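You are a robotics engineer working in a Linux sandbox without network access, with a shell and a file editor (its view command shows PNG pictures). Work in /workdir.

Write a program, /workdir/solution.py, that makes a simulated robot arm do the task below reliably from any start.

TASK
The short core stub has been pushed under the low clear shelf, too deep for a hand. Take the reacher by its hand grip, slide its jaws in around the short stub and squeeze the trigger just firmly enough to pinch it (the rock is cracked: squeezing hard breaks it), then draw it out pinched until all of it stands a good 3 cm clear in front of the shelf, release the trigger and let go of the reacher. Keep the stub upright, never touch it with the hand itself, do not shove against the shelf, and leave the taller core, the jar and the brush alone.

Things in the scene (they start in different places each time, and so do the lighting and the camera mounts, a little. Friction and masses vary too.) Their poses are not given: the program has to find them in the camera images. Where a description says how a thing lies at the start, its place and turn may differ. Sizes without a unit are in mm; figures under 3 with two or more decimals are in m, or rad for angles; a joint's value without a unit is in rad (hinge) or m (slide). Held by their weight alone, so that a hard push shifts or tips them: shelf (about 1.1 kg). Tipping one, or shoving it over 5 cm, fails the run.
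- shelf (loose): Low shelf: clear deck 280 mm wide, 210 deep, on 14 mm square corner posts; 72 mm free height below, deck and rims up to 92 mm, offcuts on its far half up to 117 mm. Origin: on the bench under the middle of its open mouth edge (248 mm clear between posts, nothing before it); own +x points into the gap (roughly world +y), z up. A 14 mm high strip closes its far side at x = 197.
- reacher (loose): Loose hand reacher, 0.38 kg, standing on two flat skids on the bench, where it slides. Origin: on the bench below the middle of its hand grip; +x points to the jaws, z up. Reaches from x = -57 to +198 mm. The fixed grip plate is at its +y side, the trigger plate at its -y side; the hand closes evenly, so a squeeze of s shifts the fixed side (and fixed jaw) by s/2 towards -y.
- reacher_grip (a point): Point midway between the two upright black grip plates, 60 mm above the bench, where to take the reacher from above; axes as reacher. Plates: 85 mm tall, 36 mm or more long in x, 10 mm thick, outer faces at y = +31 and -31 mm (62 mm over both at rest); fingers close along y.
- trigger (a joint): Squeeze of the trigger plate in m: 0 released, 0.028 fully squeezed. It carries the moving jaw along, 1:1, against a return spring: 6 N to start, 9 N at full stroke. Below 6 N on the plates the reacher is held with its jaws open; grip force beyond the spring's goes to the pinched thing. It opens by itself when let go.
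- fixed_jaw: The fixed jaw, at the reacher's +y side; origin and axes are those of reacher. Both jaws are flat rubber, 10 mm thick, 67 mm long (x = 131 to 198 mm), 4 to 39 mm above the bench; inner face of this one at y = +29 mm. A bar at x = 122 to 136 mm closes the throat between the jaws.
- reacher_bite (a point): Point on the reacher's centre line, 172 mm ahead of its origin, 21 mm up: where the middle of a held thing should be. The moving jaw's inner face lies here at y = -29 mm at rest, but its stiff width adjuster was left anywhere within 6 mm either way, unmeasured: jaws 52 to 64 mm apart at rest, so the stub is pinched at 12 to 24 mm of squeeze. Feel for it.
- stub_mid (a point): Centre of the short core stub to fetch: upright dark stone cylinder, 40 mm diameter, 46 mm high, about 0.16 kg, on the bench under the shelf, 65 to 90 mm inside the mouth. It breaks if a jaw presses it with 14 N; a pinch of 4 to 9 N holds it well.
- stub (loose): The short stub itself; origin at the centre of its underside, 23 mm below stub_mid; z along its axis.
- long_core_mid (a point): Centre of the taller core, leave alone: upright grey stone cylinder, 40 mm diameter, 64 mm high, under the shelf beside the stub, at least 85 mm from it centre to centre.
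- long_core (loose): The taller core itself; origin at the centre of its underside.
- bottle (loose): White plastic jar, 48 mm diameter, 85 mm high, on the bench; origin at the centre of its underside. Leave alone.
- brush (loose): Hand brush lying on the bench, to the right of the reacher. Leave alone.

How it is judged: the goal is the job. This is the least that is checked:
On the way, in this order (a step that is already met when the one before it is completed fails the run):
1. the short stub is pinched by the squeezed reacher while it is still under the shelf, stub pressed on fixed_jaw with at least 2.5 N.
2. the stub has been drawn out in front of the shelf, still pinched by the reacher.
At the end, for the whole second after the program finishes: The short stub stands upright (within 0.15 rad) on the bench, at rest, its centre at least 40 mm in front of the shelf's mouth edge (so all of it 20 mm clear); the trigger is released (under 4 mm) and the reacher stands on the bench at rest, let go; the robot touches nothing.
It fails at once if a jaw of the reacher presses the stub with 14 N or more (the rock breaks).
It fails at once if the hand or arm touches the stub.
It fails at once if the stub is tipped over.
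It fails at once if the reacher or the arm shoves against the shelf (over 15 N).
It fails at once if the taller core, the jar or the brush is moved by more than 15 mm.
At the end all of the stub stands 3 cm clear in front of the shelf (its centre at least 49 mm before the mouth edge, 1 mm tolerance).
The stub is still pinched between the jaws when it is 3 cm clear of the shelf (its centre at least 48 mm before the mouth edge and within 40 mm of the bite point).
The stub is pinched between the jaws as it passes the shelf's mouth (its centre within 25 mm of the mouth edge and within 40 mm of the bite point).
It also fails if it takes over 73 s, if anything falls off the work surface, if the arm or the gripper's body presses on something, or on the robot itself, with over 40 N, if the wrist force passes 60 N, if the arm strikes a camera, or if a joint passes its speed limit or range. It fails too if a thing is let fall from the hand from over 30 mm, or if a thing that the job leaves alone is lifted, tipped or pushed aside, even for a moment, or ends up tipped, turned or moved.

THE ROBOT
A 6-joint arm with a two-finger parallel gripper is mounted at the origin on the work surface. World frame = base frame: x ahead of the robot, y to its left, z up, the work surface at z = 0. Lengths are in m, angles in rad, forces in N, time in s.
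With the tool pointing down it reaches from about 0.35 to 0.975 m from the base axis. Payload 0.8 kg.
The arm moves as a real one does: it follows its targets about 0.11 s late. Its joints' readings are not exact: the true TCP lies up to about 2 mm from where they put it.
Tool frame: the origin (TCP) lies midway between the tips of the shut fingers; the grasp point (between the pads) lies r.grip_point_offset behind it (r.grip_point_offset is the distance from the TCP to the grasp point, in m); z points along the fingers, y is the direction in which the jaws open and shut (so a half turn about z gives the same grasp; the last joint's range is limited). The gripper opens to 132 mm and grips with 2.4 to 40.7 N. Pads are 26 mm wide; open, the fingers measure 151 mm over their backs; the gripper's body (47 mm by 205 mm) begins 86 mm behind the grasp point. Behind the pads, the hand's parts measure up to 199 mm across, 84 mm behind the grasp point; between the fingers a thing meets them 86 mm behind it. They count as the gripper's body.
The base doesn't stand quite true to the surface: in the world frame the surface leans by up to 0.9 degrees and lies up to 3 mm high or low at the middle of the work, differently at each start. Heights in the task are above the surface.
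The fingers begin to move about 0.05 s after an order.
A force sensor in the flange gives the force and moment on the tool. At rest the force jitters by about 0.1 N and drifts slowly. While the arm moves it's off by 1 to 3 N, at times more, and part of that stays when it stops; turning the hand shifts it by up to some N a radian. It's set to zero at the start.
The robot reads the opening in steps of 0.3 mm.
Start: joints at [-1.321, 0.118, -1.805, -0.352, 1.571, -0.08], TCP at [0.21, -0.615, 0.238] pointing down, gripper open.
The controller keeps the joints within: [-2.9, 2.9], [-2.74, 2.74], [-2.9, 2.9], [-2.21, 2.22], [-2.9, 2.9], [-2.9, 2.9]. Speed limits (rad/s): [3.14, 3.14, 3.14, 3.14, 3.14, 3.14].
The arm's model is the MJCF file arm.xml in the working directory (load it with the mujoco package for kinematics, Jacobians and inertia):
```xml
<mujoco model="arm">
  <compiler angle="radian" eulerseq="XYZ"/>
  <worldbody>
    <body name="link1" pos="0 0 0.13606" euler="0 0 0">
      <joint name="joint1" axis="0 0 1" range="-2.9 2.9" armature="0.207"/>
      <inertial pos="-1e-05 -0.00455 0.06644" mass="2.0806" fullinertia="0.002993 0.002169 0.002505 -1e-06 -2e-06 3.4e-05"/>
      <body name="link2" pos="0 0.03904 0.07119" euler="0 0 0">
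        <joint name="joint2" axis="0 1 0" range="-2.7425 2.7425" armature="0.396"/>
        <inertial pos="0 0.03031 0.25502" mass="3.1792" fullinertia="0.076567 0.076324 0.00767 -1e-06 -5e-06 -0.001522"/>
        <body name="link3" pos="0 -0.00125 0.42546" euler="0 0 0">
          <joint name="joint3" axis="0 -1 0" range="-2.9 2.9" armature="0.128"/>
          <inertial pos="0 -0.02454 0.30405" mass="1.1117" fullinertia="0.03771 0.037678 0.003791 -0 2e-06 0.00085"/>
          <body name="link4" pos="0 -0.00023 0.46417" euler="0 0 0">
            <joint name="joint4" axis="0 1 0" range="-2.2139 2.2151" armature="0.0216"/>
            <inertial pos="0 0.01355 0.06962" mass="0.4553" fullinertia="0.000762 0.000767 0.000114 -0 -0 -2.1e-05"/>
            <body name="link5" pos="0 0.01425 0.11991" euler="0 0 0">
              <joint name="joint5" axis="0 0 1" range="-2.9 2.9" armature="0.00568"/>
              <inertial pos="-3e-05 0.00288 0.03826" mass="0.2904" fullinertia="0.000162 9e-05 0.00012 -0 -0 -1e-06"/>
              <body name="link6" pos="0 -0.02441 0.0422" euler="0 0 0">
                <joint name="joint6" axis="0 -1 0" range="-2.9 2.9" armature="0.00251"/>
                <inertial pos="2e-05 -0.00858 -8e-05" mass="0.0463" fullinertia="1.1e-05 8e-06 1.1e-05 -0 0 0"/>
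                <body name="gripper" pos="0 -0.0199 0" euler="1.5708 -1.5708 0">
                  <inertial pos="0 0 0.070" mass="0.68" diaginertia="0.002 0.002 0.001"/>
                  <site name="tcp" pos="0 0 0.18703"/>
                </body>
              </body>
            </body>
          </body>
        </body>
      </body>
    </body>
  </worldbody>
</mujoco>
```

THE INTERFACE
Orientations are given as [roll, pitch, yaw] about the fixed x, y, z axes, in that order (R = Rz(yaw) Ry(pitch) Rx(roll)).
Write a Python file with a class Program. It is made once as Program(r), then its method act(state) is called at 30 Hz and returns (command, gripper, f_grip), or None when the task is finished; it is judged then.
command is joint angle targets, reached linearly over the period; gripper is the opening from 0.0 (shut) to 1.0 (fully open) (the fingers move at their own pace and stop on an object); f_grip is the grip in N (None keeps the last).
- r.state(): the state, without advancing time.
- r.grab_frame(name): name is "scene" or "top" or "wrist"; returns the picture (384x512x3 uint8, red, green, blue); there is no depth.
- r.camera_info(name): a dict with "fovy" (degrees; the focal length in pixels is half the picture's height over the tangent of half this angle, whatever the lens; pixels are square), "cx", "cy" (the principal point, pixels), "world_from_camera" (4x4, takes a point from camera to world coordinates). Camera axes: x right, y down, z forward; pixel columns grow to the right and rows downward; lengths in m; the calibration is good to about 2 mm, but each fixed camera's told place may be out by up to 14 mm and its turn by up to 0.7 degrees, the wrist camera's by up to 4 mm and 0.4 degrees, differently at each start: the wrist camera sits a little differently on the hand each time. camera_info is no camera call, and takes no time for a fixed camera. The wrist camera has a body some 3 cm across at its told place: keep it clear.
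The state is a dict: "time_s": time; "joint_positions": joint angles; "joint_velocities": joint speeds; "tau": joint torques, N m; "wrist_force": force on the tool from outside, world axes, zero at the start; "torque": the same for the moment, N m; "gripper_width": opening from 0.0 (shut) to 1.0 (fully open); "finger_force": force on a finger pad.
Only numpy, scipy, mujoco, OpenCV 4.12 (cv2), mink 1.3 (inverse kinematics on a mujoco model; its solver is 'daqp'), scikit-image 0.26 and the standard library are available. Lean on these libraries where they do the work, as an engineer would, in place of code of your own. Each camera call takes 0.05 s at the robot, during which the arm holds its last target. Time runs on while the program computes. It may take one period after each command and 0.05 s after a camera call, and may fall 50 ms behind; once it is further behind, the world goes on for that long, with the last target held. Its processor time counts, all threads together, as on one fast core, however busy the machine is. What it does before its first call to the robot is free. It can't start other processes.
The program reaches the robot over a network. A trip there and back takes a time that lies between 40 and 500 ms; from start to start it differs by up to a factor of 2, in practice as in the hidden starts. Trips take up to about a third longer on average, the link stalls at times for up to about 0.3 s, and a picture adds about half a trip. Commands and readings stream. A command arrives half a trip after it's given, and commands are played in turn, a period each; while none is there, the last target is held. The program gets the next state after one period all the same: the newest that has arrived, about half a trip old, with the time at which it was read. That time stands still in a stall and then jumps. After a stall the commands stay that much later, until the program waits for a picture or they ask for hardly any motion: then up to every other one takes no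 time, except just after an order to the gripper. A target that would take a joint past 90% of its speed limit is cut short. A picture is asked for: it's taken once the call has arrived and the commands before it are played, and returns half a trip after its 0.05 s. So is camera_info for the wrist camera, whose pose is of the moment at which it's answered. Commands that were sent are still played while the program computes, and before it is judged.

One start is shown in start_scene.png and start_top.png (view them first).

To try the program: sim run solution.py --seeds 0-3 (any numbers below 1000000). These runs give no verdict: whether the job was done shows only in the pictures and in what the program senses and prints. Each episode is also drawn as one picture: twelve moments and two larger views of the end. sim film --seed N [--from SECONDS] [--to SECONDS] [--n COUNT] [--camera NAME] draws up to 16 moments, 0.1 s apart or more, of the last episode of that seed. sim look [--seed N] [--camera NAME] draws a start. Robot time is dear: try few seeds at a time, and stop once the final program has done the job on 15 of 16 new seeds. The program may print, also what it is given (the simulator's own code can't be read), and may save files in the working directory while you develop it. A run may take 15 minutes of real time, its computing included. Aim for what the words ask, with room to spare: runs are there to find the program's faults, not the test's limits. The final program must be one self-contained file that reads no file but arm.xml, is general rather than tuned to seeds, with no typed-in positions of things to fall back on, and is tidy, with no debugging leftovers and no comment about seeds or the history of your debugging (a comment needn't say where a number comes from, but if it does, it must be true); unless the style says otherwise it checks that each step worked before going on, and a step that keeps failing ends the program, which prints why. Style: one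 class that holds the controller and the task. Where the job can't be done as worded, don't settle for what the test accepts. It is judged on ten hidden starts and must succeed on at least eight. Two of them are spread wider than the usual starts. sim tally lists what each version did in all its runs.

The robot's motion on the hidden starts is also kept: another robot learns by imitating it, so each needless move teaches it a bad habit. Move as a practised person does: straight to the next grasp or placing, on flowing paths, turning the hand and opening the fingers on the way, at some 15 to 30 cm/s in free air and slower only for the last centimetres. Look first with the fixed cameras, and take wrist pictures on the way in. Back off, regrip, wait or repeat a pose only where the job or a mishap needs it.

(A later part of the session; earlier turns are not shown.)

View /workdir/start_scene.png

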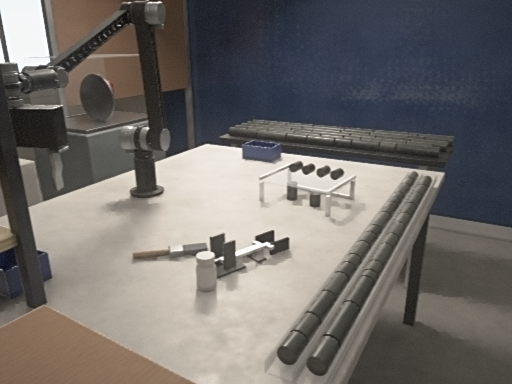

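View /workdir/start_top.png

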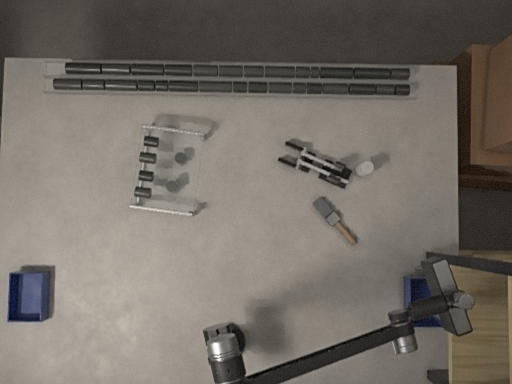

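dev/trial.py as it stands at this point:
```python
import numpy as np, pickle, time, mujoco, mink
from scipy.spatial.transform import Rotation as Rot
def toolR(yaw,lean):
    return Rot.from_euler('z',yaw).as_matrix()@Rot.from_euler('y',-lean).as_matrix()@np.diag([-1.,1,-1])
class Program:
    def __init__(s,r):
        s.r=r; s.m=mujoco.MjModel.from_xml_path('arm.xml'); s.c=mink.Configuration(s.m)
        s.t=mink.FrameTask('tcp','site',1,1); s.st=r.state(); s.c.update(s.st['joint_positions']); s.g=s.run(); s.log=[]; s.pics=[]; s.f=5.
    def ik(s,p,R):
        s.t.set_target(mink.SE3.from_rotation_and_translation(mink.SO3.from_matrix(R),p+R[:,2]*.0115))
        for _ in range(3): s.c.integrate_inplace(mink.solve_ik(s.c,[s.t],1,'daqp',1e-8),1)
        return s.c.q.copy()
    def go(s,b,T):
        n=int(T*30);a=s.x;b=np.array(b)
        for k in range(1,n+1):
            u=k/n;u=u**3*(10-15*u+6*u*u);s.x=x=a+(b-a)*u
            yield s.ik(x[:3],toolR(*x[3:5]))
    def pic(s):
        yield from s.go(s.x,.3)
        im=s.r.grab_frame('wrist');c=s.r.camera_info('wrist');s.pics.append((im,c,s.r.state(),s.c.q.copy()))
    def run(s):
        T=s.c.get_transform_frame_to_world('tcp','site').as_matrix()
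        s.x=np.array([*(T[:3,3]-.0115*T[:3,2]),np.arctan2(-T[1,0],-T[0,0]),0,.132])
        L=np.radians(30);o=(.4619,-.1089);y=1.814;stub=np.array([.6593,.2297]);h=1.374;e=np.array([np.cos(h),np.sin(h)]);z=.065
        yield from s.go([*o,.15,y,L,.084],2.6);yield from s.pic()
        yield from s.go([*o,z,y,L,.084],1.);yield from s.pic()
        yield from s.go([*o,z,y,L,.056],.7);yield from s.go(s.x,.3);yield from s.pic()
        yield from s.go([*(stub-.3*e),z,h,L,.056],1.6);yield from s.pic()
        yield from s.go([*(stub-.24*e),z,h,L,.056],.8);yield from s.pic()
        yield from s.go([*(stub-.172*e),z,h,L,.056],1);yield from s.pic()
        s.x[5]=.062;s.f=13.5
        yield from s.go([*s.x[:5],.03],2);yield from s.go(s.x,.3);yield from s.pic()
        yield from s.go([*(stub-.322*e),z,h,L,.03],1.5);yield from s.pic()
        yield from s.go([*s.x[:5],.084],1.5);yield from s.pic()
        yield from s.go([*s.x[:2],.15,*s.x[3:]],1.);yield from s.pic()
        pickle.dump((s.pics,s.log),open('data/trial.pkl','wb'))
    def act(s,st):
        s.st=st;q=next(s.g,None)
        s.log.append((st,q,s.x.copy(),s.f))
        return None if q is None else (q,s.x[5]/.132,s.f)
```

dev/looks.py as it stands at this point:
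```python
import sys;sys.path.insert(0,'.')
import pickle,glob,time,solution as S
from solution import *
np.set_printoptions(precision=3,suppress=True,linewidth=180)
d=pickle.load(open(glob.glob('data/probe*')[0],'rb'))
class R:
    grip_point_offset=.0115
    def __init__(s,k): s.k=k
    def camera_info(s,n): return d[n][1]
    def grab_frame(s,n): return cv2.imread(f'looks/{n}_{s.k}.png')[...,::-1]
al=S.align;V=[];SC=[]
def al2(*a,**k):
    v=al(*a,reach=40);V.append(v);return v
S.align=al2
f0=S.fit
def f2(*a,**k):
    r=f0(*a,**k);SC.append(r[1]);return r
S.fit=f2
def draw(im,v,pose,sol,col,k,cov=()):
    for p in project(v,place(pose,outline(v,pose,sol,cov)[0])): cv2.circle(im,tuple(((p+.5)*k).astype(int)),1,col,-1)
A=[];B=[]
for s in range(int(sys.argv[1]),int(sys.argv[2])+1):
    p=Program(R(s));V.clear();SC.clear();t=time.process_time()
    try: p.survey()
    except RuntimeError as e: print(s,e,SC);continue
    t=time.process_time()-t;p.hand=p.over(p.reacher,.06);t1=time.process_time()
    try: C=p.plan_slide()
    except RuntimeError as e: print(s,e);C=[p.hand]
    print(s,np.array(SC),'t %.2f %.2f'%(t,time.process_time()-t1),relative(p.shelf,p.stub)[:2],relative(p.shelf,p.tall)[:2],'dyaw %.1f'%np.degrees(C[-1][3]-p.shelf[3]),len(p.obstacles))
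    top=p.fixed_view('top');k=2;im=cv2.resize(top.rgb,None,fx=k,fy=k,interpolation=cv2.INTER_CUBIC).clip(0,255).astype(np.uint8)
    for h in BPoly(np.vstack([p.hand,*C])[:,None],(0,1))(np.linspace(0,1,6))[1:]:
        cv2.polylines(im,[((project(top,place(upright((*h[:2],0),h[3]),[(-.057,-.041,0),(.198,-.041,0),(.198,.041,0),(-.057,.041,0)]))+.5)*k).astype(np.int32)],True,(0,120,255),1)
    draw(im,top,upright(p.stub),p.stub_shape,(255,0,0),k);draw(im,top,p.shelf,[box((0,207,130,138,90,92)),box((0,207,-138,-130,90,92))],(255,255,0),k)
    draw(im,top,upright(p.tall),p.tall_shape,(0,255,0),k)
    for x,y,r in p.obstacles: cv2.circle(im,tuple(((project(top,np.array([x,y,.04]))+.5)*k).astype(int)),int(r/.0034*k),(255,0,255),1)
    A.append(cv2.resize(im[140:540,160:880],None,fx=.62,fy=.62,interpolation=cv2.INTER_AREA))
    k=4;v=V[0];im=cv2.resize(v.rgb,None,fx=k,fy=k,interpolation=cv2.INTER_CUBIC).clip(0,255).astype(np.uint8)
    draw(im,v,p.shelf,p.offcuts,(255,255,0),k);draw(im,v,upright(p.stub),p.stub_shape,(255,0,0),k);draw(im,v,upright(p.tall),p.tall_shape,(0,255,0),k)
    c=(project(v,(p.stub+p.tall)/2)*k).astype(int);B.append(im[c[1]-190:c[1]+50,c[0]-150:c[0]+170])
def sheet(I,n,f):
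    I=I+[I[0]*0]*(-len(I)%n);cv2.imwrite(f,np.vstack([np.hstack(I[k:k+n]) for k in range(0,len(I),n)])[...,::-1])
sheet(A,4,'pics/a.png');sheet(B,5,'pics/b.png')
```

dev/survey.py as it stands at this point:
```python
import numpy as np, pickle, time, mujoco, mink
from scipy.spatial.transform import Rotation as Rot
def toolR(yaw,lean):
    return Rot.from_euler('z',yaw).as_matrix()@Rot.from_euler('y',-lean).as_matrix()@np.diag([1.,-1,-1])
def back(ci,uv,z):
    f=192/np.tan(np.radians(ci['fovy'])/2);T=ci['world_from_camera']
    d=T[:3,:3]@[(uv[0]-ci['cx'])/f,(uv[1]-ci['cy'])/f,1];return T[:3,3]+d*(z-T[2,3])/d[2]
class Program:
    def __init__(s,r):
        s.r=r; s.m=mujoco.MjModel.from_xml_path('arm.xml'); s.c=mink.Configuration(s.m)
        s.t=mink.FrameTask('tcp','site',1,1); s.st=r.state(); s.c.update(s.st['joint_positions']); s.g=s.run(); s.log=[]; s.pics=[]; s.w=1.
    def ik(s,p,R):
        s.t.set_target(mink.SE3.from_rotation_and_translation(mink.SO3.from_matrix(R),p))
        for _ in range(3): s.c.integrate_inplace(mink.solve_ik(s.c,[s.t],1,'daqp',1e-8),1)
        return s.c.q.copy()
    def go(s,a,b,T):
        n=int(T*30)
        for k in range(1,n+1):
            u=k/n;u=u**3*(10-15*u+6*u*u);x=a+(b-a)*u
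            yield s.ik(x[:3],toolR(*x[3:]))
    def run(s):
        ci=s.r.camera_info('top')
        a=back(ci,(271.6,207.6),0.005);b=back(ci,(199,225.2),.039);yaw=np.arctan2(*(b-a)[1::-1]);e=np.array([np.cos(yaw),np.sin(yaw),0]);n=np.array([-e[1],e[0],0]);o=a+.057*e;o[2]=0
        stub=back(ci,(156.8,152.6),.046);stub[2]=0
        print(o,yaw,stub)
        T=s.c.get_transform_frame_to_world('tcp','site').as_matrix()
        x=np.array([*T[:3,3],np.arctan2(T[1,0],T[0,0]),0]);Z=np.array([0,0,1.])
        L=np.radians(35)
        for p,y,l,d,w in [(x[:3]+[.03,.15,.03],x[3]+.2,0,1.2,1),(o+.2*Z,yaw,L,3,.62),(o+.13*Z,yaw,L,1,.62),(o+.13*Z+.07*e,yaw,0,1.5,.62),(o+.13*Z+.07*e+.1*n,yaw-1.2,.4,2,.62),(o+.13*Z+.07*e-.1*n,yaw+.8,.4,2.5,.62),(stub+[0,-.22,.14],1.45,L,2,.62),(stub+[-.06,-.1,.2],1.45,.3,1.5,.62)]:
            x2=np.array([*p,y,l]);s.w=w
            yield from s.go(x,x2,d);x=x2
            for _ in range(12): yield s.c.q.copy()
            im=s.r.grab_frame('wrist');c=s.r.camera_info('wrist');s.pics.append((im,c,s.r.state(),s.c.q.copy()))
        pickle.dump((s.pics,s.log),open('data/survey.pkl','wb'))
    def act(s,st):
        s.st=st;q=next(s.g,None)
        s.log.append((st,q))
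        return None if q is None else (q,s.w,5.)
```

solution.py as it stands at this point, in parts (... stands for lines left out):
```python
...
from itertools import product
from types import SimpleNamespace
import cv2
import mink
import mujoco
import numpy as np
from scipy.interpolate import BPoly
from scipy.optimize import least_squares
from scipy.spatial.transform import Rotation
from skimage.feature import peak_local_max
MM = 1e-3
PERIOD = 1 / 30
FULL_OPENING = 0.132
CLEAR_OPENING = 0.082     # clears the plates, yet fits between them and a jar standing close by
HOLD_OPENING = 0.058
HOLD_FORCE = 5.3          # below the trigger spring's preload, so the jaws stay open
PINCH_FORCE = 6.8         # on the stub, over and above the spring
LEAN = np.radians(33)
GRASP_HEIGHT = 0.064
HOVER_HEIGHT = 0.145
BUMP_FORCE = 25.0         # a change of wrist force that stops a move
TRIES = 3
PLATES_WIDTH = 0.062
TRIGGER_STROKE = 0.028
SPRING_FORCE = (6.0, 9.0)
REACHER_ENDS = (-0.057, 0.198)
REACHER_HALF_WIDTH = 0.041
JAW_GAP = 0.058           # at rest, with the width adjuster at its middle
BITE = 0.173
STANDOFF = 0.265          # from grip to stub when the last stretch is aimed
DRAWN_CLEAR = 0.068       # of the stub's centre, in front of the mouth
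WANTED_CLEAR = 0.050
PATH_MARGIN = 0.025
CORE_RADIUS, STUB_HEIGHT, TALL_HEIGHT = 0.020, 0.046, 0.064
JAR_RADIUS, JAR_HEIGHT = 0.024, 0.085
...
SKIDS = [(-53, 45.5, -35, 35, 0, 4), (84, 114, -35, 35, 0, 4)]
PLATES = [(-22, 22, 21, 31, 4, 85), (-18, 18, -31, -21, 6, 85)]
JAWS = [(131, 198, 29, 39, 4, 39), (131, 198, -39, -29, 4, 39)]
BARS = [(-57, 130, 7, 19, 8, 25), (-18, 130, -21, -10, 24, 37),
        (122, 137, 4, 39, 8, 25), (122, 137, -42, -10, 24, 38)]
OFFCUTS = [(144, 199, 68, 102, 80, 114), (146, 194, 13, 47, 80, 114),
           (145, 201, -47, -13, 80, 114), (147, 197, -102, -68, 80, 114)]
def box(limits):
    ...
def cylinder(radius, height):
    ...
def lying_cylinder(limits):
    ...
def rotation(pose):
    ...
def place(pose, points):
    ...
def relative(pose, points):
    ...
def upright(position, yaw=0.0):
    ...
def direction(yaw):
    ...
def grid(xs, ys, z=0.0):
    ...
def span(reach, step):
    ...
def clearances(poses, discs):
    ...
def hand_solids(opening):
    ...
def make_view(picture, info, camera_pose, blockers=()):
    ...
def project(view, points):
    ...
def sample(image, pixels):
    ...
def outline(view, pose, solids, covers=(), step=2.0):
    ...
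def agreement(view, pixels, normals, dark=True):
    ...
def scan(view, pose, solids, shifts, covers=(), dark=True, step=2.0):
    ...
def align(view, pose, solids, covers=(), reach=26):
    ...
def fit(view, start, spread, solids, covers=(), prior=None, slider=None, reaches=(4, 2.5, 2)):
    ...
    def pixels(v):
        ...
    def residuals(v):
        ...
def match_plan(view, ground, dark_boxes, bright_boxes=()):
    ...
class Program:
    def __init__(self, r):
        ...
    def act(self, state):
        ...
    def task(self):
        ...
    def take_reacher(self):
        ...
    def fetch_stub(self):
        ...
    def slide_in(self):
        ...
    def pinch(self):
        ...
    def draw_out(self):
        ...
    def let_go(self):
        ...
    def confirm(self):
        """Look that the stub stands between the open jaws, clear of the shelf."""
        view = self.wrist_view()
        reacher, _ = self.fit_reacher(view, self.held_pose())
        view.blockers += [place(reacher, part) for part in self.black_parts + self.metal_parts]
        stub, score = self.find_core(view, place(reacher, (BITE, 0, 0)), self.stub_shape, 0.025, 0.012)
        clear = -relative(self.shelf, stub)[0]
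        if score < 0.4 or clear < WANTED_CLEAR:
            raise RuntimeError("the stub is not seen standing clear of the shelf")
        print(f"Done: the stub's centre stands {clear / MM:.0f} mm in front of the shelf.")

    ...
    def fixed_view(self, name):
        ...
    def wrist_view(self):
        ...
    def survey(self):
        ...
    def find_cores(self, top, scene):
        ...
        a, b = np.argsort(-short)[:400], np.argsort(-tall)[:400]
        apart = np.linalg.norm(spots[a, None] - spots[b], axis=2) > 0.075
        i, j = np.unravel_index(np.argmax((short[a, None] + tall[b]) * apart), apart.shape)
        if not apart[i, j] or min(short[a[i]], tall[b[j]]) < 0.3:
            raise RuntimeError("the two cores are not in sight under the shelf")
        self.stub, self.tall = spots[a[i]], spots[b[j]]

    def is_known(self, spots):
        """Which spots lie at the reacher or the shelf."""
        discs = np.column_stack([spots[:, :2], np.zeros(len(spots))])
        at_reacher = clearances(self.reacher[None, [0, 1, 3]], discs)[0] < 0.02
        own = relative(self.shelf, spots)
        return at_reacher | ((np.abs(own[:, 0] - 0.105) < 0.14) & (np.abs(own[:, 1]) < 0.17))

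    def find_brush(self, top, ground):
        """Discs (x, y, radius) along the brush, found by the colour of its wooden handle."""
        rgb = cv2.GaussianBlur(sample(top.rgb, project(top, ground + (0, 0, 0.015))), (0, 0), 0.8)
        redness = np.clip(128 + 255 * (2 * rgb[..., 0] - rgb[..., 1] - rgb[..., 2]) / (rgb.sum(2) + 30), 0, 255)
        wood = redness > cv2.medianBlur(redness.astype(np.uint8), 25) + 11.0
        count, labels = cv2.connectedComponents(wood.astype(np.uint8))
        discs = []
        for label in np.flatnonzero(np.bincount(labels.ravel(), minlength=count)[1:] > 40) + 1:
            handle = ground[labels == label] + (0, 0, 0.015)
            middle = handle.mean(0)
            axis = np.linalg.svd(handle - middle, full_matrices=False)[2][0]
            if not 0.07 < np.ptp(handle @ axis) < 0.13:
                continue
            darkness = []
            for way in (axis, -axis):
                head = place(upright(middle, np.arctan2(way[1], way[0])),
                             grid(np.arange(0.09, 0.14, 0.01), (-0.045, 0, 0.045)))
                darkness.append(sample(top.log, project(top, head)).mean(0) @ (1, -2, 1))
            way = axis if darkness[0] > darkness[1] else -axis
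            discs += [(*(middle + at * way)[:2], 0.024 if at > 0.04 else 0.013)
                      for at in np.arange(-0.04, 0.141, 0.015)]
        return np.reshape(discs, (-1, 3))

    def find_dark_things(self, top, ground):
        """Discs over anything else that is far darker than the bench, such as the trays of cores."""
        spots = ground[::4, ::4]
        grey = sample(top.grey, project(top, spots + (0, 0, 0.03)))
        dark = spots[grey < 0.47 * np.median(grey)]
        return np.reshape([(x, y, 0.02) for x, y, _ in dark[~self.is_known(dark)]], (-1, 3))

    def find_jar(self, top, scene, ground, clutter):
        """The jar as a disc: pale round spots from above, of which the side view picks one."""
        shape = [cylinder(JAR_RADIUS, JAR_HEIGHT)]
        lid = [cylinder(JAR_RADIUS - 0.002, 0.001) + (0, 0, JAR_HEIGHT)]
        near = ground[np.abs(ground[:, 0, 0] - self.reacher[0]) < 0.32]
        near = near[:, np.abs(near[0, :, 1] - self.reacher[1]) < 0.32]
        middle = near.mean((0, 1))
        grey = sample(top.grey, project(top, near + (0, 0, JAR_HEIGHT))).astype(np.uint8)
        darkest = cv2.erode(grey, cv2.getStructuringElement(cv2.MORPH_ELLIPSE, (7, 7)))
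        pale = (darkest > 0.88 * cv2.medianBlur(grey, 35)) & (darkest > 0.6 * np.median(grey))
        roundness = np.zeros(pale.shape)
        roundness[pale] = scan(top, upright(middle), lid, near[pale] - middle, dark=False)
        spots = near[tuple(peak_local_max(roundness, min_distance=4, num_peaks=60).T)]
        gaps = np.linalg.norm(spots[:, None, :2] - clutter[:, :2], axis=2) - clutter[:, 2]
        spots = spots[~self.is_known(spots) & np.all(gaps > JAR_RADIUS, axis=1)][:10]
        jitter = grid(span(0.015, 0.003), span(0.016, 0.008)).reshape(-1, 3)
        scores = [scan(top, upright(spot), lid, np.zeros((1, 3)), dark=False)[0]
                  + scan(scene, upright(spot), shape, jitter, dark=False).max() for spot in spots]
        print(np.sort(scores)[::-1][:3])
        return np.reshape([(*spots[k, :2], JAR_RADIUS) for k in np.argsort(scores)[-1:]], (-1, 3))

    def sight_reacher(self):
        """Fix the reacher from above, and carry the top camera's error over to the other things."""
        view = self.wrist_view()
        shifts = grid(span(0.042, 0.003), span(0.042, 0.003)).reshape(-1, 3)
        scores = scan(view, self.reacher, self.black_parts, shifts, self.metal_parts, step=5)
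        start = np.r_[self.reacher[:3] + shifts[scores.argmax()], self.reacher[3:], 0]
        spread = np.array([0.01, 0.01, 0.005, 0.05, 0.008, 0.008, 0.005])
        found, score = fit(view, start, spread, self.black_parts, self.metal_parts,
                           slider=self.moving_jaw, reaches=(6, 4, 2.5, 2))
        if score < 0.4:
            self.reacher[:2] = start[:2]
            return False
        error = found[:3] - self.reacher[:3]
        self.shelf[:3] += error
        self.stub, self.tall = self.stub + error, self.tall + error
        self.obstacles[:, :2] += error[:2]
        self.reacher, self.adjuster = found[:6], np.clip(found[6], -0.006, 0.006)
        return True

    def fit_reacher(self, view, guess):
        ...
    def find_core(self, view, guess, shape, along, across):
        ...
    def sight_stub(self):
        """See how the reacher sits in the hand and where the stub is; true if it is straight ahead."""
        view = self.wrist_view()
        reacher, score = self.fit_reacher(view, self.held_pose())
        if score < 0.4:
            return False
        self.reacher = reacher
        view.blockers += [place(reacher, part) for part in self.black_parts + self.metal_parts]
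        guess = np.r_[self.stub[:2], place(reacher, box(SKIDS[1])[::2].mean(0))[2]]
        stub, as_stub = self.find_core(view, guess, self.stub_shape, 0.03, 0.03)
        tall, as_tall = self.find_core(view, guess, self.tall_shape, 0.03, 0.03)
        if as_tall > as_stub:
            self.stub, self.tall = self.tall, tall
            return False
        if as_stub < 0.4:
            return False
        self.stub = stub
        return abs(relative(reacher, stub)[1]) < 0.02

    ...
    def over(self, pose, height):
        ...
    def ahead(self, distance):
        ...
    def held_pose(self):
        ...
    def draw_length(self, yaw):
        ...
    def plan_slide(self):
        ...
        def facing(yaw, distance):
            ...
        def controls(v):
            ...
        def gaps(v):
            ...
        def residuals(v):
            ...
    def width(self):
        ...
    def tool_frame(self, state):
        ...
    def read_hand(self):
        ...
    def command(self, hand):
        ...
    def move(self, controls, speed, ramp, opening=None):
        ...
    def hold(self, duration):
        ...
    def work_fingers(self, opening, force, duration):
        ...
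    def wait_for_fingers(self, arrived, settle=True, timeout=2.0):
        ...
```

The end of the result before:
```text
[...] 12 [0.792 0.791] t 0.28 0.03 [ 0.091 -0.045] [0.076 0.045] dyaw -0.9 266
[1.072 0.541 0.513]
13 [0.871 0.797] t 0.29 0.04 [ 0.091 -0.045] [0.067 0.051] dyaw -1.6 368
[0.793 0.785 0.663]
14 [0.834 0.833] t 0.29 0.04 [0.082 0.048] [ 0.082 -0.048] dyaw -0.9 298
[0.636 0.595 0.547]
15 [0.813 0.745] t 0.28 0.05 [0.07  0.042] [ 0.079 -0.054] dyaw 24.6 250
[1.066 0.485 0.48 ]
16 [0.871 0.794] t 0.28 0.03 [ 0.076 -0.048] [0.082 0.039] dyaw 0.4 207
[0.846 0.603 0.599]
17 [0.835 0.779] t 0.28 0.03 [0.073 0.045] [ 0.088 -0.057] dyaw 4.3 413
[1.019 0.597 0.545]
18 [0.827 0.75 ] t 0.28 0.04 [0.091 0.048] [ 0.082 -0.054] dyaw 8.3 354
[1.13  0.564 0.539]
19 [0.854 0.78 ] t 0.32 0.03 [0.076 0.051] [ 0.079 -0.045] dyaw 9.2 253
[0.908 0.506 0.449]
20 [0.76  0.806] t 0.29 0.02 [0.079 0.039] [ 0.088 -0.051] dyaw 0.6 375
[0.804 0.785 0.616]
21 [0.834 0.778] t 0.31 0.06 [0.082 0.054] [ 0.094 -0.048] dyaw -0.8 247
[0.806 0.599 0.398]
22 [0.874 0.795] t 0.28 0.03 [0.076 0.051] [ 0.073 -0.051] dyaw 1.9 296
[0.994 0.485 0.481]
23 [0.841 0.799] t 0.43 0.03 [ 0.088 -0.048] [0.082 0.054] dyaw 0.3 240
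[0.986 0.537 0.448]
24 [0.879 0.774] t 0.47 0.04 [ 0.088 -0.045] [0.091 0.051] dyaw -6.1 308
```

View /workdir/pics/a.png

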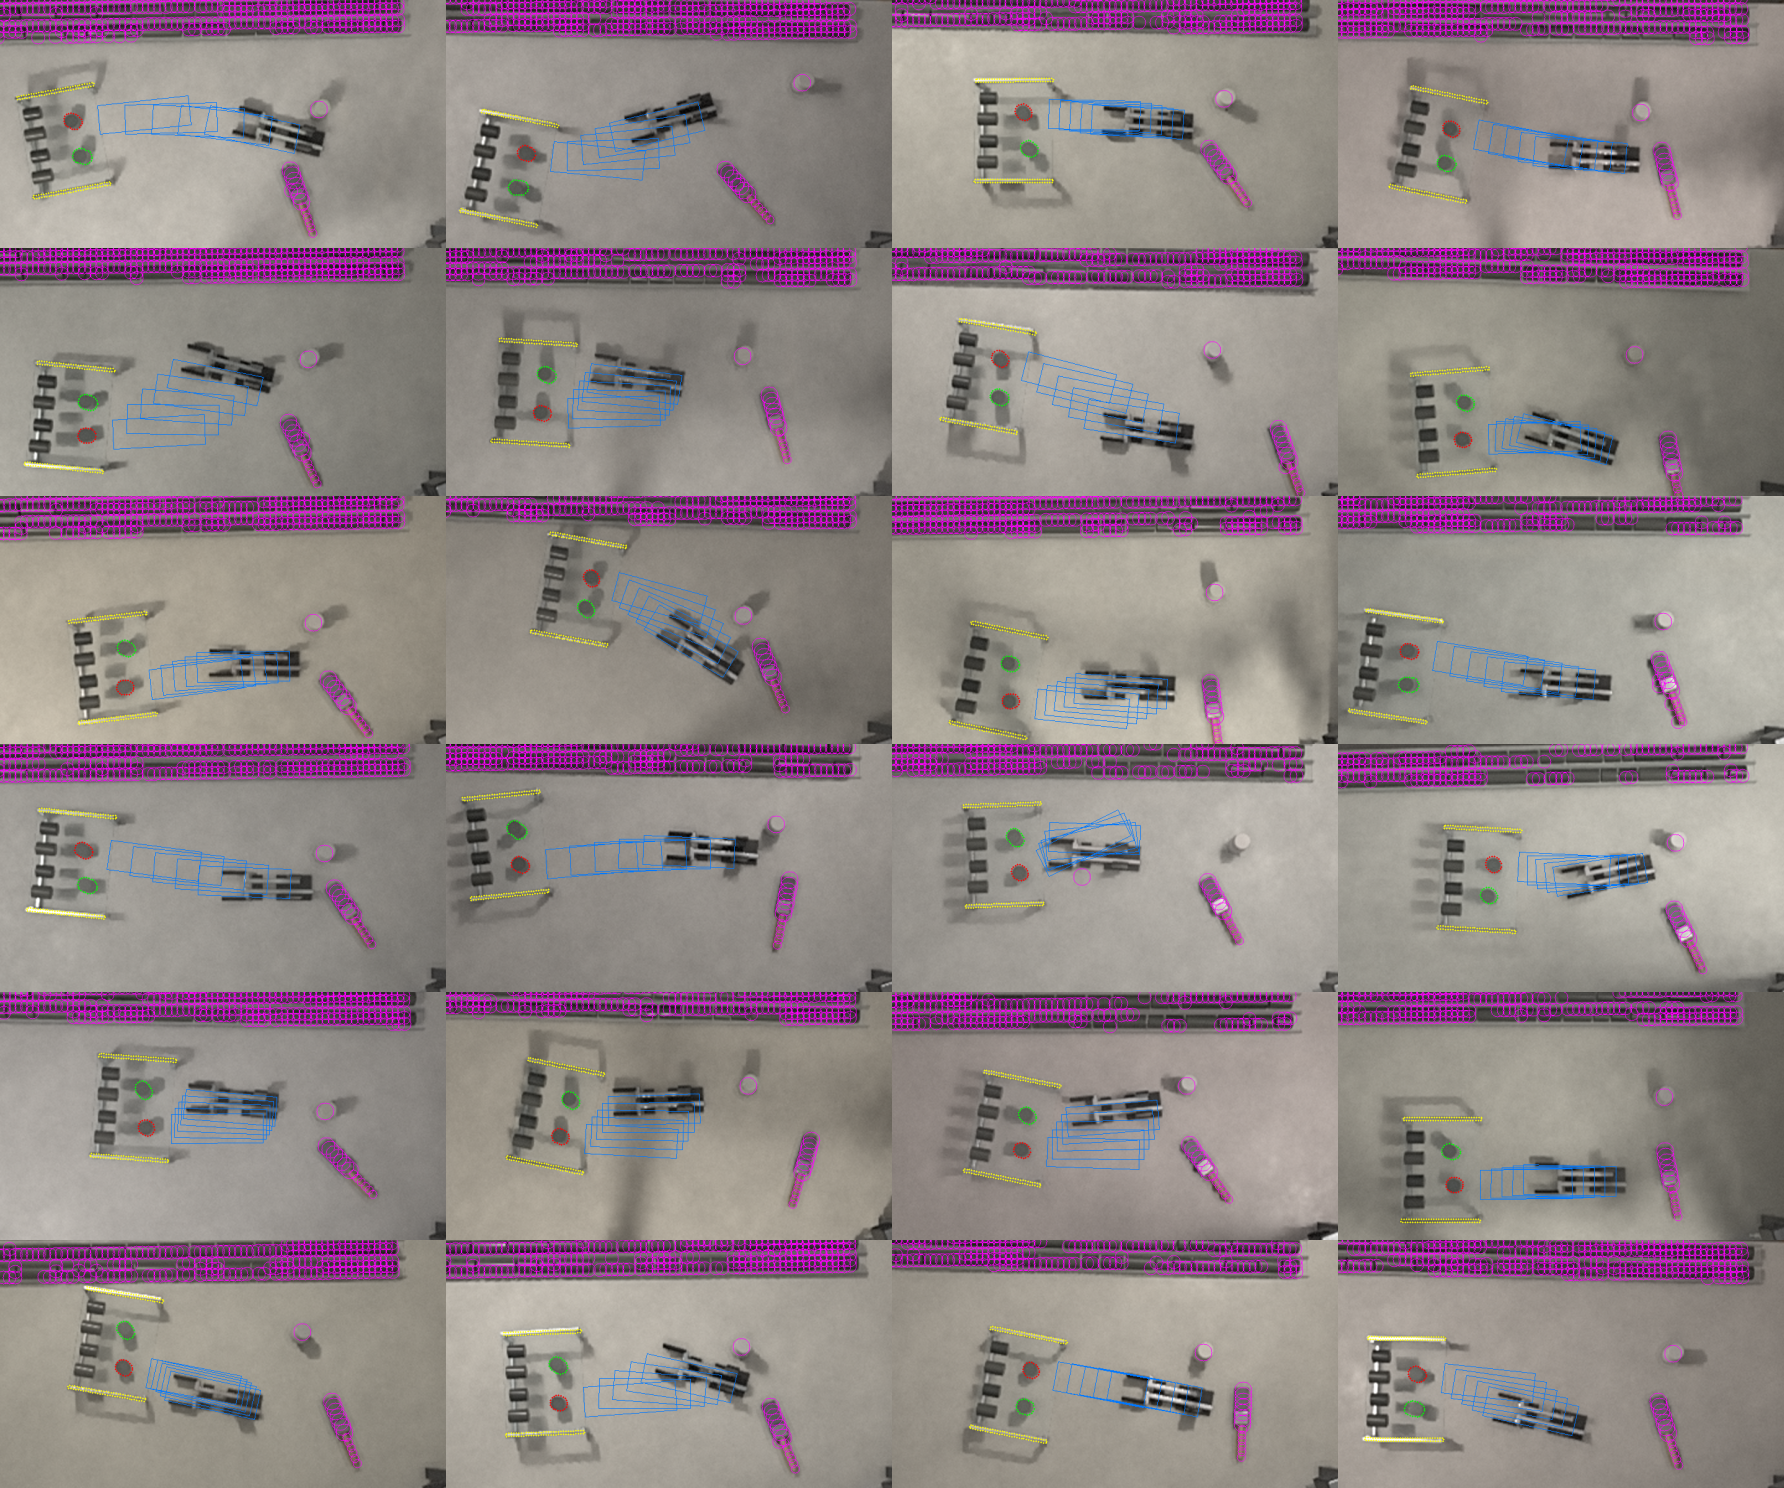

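```bash
cd /workdir; python - <<'E'
s=open('solution.py').read()
a=s.index("    def is_known");b=s.index("    def find_brush")
s=s[:a]+'''    def is_free(self, spots, radius):
        """Which spots have room for a thing of this radius beside the reacher and the shelf."""
        discs = np.column_stack([spots[:, :2], np.full(len(spots), radius)])
        own = relative(self.shelf, spots)
        off_shelf = np.maximum(np.abs(own[:, 0] - 0.105) - 0.105, np.abs(own[:, 1]) - 0.14) > radius
        return off_shelf & (clearances(self.reacher[None, [0, 1, 3]], discs)[0] > 0)

'''+s[b:]
a=s.index("    def find_dark_things");b=s.index("    def sight_reacher")
s=s[:a]+'''    def find_dark_things(self, top, ground):
        """Discs over large things that are far darker than the bench, such as the trays of cores."""
        spots = ground[::4, ::4]
        grey = sample(top.grey, project(top, spots + (0, 0, 0.03)))
        dark = (grey < 0.47 * np.median(grey)) & self.is_free(spots.reshape(-1, 3), 0.03).reshape(grey.shape)
        _, labels = cv2.connectedComponents(dark.astype(np.uint8))
        large = np.bincount(labels.ravel())[labels] > 15
        return np.reshape([(x, y, 0.02) for x, y, _ in spots[dark & large]], (-1, 3))

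    def find_jar(self, top, scene, ground, clutter):
        """The jar as a disc: pale round spots from above, of which the side view picks one."""
        shape = [cylinder(JAR_RADIUS, JAR_HEIGHT)]
        lid = [cylinder(JAR_RADIUS - 0.002, 0.001) + (0, 0, JAR_HEIGHT)]
        grey = sample(top.grey, project(top, ground + (0, 0, JAR_HEIGHT))).astype(np.uint8)
        darkest = cv2.erode(grey, cv2.getStructuringElement(cv2.MORPH_ELLIPSE, (7, 7)))
        pale = (darkest > 0.88 * cv2.medianBlur(grey, 35)) & (darkest > 0.6 * np.median(grey))
        pale &= np.linalg.norm(ground - self.reacher[:3], axis=2) < 0.39
        roundness = np.zeros(pale.shape)
        roundness[pale] = scan(top, upright(self.reacher[:3]), lid, ground[pale] - self.reacher[:3], dark=False)
        spots = ground[tuple(peak_local_max(roundness, min_distance=4, num_peaks=80).T)]
        gaps = np.linalg.norm(spots[:, None, :2] - clutter[:, :2], axis=2) - clutter[:, 2]
        spots = spots[self.is_free(spots, JAR_RADIUS) & np.all(gaps > JAR_RADIUS, axis=1)][:8]
        jitter = grid(span(0.015, 0.003), span(0.016, 0.008)).reshape(-1, 3)
        for view in (top, scene):
            view.blockers = self.reacher_solids(self.reacher)
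        scores = [scan(top, upright(spot), lid, np.zeros((1, 3)), dark=False)[0]
                  + scan(scene, upright(spot), shape, jitter, dark=False).max() for spot in spots]
        print(np.sort(scores)[::-1][:3])
        best = [k for k in np.argsort(scores)[-1:] if scores[k] > 0.55]
        return np.reshape([(*spots[k, :2], JAR_RADIUS) for k in best], (-1, 3))

    def reacher_solids(self, pose):
        return [place(pose, part) for part in self.black_parts + self.metal_parts]

'''+s[b:]
s=s.replace("view.blockers += [place(reacher, part) for part in self.black_parts + self.metal_parts]","view.blockers += self.reacher_solids(reacher)")
open('solution.py','w').write(s)
E
OMP_NUM_THREADS=1 python dev/looks.py 1 24 | paste - - | cut -c1-130
cat > dev/wr.py <<'E'
import sys;sys.path.insert(0,'.')
import pickle,glob,time,solution as S
from solution import *
np.set_printoptions(precision=4,suppress=True,linewidth=180)
P,L=pickle.load(open('data/trial.pkl','rb'))
class R:
    grip_point_offset=.0115
    def camera_info(s,n): return P[s.k][1]
    def grab_frame(s,n): return P[s.k][0]
    def state(s): return P[s.k][2]
I=[];f0=S.fit;k=3
def f2(v,start,spread,sol,cov=(),**kw):
    r=f0(v,start,spread,sol,cov,**kw);print('  fit',r)
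    if len(sol)>1:
        I.append(cv2.resize(v.rgb,None,fx=k,fy=k,interpolation=cv2.INTER_CUBIC).clip(0,255).astype(np.uint8))
        for b in v.blockers: cv2.polylines(I[-1],[cv2.convexHull(((project(v,b)+.5)*k).astype(np.int32))],True,(0,0,255))
    for p in project(v,place(r[0],outline(v,r[0],sol,cov)[0])): cv2.circle(I[-1],tuple(((p+.5)*k).astype(int)),1,(255,0,0) if sol[0][:,2].max()<.05 else (0,255,0),-1)
    return r
S.fit=f2
r=R();p=Program(r);r.k=0;p.read_hand();print(p.hand)
p.reacher=upright((.48,-.13,0),1.80);p.shelf=upright((.62,.14,0),1.374);p.stub=np.array([.68,.21,0]);p.tall=np.array([.584,.233,0]);p.obstacles=np.zeros((1,3))
t=time.process_time();print(p.sight_reacher(),time.process_time()-t);p.bench=p.reacher[2]
for r.k in (3,4):
    p.read_hand();t=time.process_time();print(p.sight_stub(),time.process_time()-t,p.stub,relative(p.reacher,p.stub),p.hand)
r.k=9;p.read_hand();p.confirm()
I=[i[::-1,::-1][60:960,380:1060] for i in I]
cv2.imwrite('pics/b.png',np.vstack([np.hstack(I[:2]),np.hstack(I[2:])])[...,::-1])
E
OMP_NUM_THREADS=1 python dev/wr.py
```

View /workdir/pics/b.png

```text
[1.11  0.635 0.481]	1 [0.882 0.785] t 0.71 0.07 [ 0.085 -0.057] [0.073 0.045] dyaw -4.5 502
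[0.851 0.301 0.301]	2 [0.84  0.821] t 0.33 0.06 [ 0.082 -0.048] [0.082 0.048] dyaw 5.4 331
[1.032 0.376 0.363]	3 [0.863 0.797] t 0.34 0.05 [ 0.088 -0.057] [0.07  0.045] dyaw -1.3 258
[1.272 0.367 0.347]	4 [0.816 0.777] t 0.32 0.04 [ 0.091 -0.051] [0.082 0.045] dyaw 0.6 452
[1.069 0.601 0.471]	5 [0.86  0.818] t 0.31 0.04 [0.067 0.045] [ 0.073 -0.045] dyaw 9.1 444
[0.999 0.467 0.409]	6 [0.842 0.77 ] t 0.32 0.03 [0.091 0.051] [ 0.085 -0.054] dyaw 5.3 397
[0.568 0.368 0.341]	7 [0.857 0.752] t 0.31 0.05 [ 0.094 -0.057] [0.073 0.048] dyaw -4.2 241
[1.001 0.451 0.377]	8 [0.863 0.822] t 0.40 0.02 [0.091 0.048] [ 0.076 -0.051] dyaw -2.6 384
[1.203 0.792 0.454]	9 [0.861 0.798] t 0.40 0.05 [0.085 0.054] [ 0.07  -0.051] dyaw 0.7 434
[1.176 0.408 0.362]	10 [0.832 0.755] t 0.36 0.10 [ 0.085 -0.045] [0.082 0.042] dyaw -5.0 326
[0.866 0.484 0.453]	11 [0.848 0.805] t 0.48 0.03 [0.07  0.051] [ 0.091 -0.048] dyaw 5.3 444
[1.    0.446 0.417]	12 [0.792 0.791] t 0.30 0.03 [ 0.091 -0.045] [0.076 0.045] dyaw -0.9 199
[0.997 0.348 0.31 ]	13 [0.871 0.797] t 0.36 0.06 [ 0.091 -0.045] [0.067 0.051] dyaw -1.6 318
[0.667 0.543 0.375]	14 [0.834 0.833] t 0.41 0.04 [0.082 0.048] [ 0.082 -0.048] dyaw -0.9 264
[0.871 0.626 0.587]	15 [0.813 0.745] t 0.30 0.02 [0.07  0.042] [ 0.079 -0.054] dyaw 1.7 204
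[0.948 0.395 0.379]	16 [0.871 0.794] t 0.30 0.02 [ 0.076 -0.048] [0.082 0.039] dyaw 0.4 170
[0.846 0.494 0.444]	17 [0.835 0.779] t 0.31 0.03 [0.073 0.045] [ 0.088 -0.057] dyaw 4.3 411
[1.011 0.423 0.417]	18 [0.827 0.75 ] t 0.30 0.03 [0.091 0.048] [ 0.082 -0.054] dyaw 8.3 298
[0.994 0.45  0.409]	19 [0.854 0.78 ] t 0.29 0.02 [0.076 0.051] [ 0.079 -0.045] dyaw 9.2 194
[0.908 0.443 0.427]	20 [0.76  0.806] t 0.32 0.02 [0.079 0.039] [ 0.088 -0.051] dyaw 0.6 315
[0.804 0.465 0.394]	21 [0.834 0.778] t 0.31 0.06 [0.082 0.054] [ 0.094 -0.048] dyaw -0.8 204
[0.819 0.556 0.357]	22 [0.874 0.795] t 0.32 0.03 [0.076 0.051] [ 0.073 -0.051] dyaw 1.9 275
[0.929 0.437 0.358]	23 [0.841 0.799] t 0.31 0.02 [ 0.088 -0.048] [0.082 0.054] dyaw 0.3 202
[0.986 0.532 0.51 ]	24 [0.879 0.774] t 0.31 0.04 [ 0.088 -0.045] [0.091 0.051] dyaw -6.1 271
[ 0.4617 -0.1088  0.1498  1.8139  0.5238]
  fit (array([ 0.4596, -0.1065,  0.0021,  1.8154, -0.0059, -0.0062, -0.0003]), np.float32(0.6738421))
True 0.09888274799999996
  fit (array([ 0.5971, -0.067 ,  0.0024,  1.3699, -0.0307, -0.0143]), np.float32(0.66779685))
  fit (array([0.6609, 0.2393, 0.0055, 0.    , 0.    , 0.    ]), 0.0)
  fit (array([0.6609, 0.2393, 0.0055, 0.    , 0.    , 0.    ]), 0.0)
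False 0.09601146500000002 [0.6596 0.2335 0.0021] [ 0.3067 -0.0011 -0.0097] [ 0.5978 -0.0708  0.0644  1.3603  0.5311]
  fit (array([ 0.6117,  0.0037,  0.0018,  1.3883, -0.0425, -0.0228]), np.float32(0.6550508))
  fit (array([ 0.6613,  0.2387,  0.0056,  0.    , -0.    ,  0.    ]), np.float32(0.9568417))
  fit (array([ 0.6613,  0.2384,  0.0057,  0.    , -0.    ,  0.    ]), np.float32(0.9623316))
False 0.10860799099999996 [0.5636 0.2565 0.0021] [ 0.2396  0.0933 -0.0078] [ 0.612  -0.0012  0.0649  1.3781  0.5305]
  fit (array([ 0.592 , -0.0876,  0.0029,  1.3536, -0.0169, -0.0029]), np.float32(0.77554846))
  fit (array([ 0.6279,  0.0823,  0.0047,  0.    , -0.    , -0.    ]), np.float32(0.8922087))
Done: the stub's centre stands 74 mm in front of the shelf.
```

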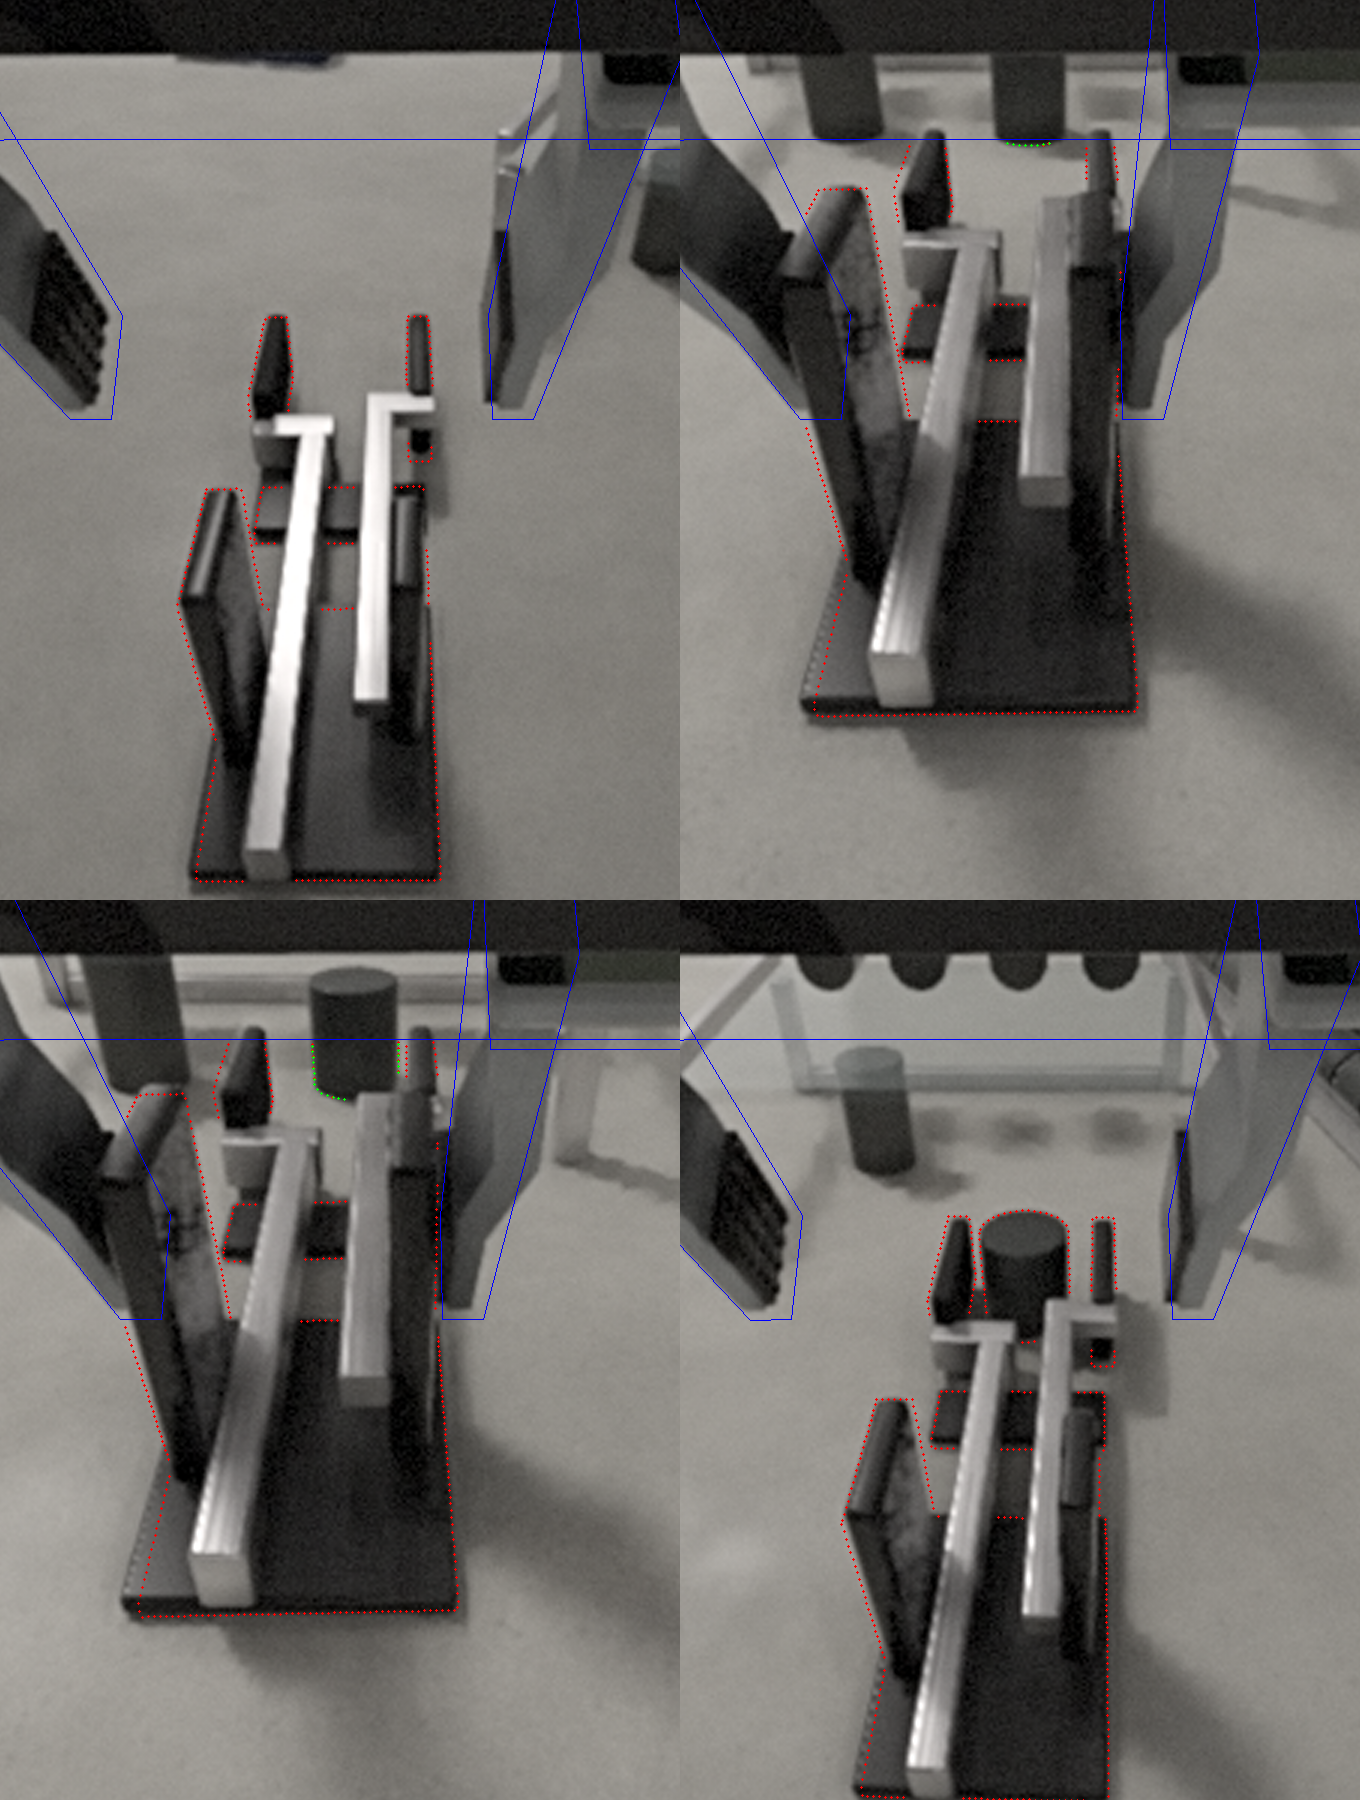

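```bash
cd /workdir; cat > dev/calib.py <<'E'
import sys;sys.path.insert(0,'.')
import pickle,solution as S
from solution import *
np.set_printoptions(precision=1,suppress=True,linewidth=180)
P=pickle.load(open('data/survey.pkl','rb'))[0][1:6]+pickle.load(open('data/trial.pkl','rb'))[0][:2]
p=Program(None)
V=[]
for im,c,st,q in P:
    T=p.tool_frame(st);h=[a@T[:3,:3].T+T[:3,3] for a in hand_solids(st['gripper_width']*.132)[1:]]
    v=make_view(im,c,c['world_from_camera'],h);v.p0=v.pose.copy();V.append(v)
B0=np.array(SKIDS+PLATES+JAWS,float);cov=p.metal_parts
sig=np.full(B0.shape,2.);sig[:2,4]=.01;sig[:2,5]=1
x0=np.r_[.4619,-.1089,.0028,1.814,0,0,np.zeros(7),np.zeros(3*len(V)),B0.ravel()];sg=np.r_[.01,.01,.01,.1,.01,.01,[.003]*3,[.005]*3,.05,[.0006]*3*len(V),sig.ravel()]
x=x0.copy();n=13+3*len(V)
def setv(x):
    D=np.eye(4);D[:3,:3]=Rotation.from_rotvec(x[9:12]).as_matrix();D[:3,3]=x[6:9]
    for i,v in enumerate(V): v.pose=v.p0@D;v.pose[:3,3]+=x[13+3*i:16+3*i]
def pr(v,X,x):
    m=(project(v,X)-v.centre)/v.focal;return m*(1+x[12]*(m**2).sum(-1,keepdims=True))*v.focal+v.centre
for reach in (5,4,3,2.5,2,2):
    setv(x);B=x[n:].reshape(-1,6)/1e3;M=[]
    for v in V:
        pts,nr,ow=outline(v,x[:6],[box(b*1e3) for b in B],cov,1.5)
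        u=(pts-B[ow][:,::2])/(B[ow][:,1::2]-B[ow][:,::2]);st=span(reach,.25)
        rays=pr(v,place(x[:6],pts),x)[:,None]+st[:,None]*nr[:,None]
        o,i=(sample(v.grey,rays+s*nr[:,None]) for s in(.75,-.75));b=((o-i)*np.exp(-.5*(st/reach)**2)).argmax(1);r=np.arange(len(b))
        M.append((u,nr,ow,rays[r,b],np.clip(((o-i)/(o+i+20))[r,b]/.08,0,1)))
    def res(x):
        setv(x);B=x[n:].reshape(-1,6)/1e3;R=[]
        for v,(u,nr,ow,f,w) in zip(V,M):
            m=((pr(v,place(x[:6],B[ow][:,::2]*(1-u)+u*B[ow][:,1::2]),x)-f)*nr).sum(1);R.append(w*m/np.sqrt(1+abs(m)/.5))
        B=B*1e3
        return np.r_[*R,(x-x0)/sg,3*((B[4,2]+B[4,3])/2-34),3*((B[2,2]+B[2,3])/2-26),3*((B[3,2]+B[3,3])/2+26),3*(B[3,0]+B[3,1]),3*(B[4,1]-197.5)]
    s=least_squares(res,x,x_scale=sg,max_nfev=8);x=s.x;print(np.std(s.fun))
print(x[:13]*1e3);print(x[n:].reshape(-1,6))
E
OMP_NUM_THREADS=1 python dev/calib.py; python - <<'E'
import pickle,numpy as np
P,L=pickle.load(open('data/trial.pkl','rb'))
print([(round(s['gripper_width']*132,1),round(s['finger_force'],1)) for s,*_ in L if 13.3<s['time_s']<13.8])
E
```

```text
0.41113431934027
0.27461454090957377
0.2499647336394739
0.23601811732139552
0.21360245532181724
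0.21116043260703554
[ 461.4 -108.2    4.2 1814.3   -4.3   -2.4   -2.8   -1.8    0.1    0.8    4.3   -2.5   -9.9]
[[-54.5  45.  -35.5  35.8   0.    4.1]
 [ 83.7 113.2 -35.5  35.7   0.    4.4]
 [-20.4  20.5  22.   30.1   4.   83. ]
 [-16.6  16.6 -30.1 -22.2   6.   83.5]
 [132.7 197.6  29.6  38.5   5.4  36.8]
 [131.7 197.4 -37.9 -29.1   5.6  37.3]]
[(49.1, 9.1), (48.3, 9.3), (47.4, 9.3), (46.2, 9.5), (45.3, 9.6), (44.4, 9.7), (43.8, 13.5), (43.8, 13.5), (43.8, 13.5), (43.8, 13.5), (43.8, 13.5), (43.8, 13.5), (43.8, 13.5), (43.8, 13.5)]
```

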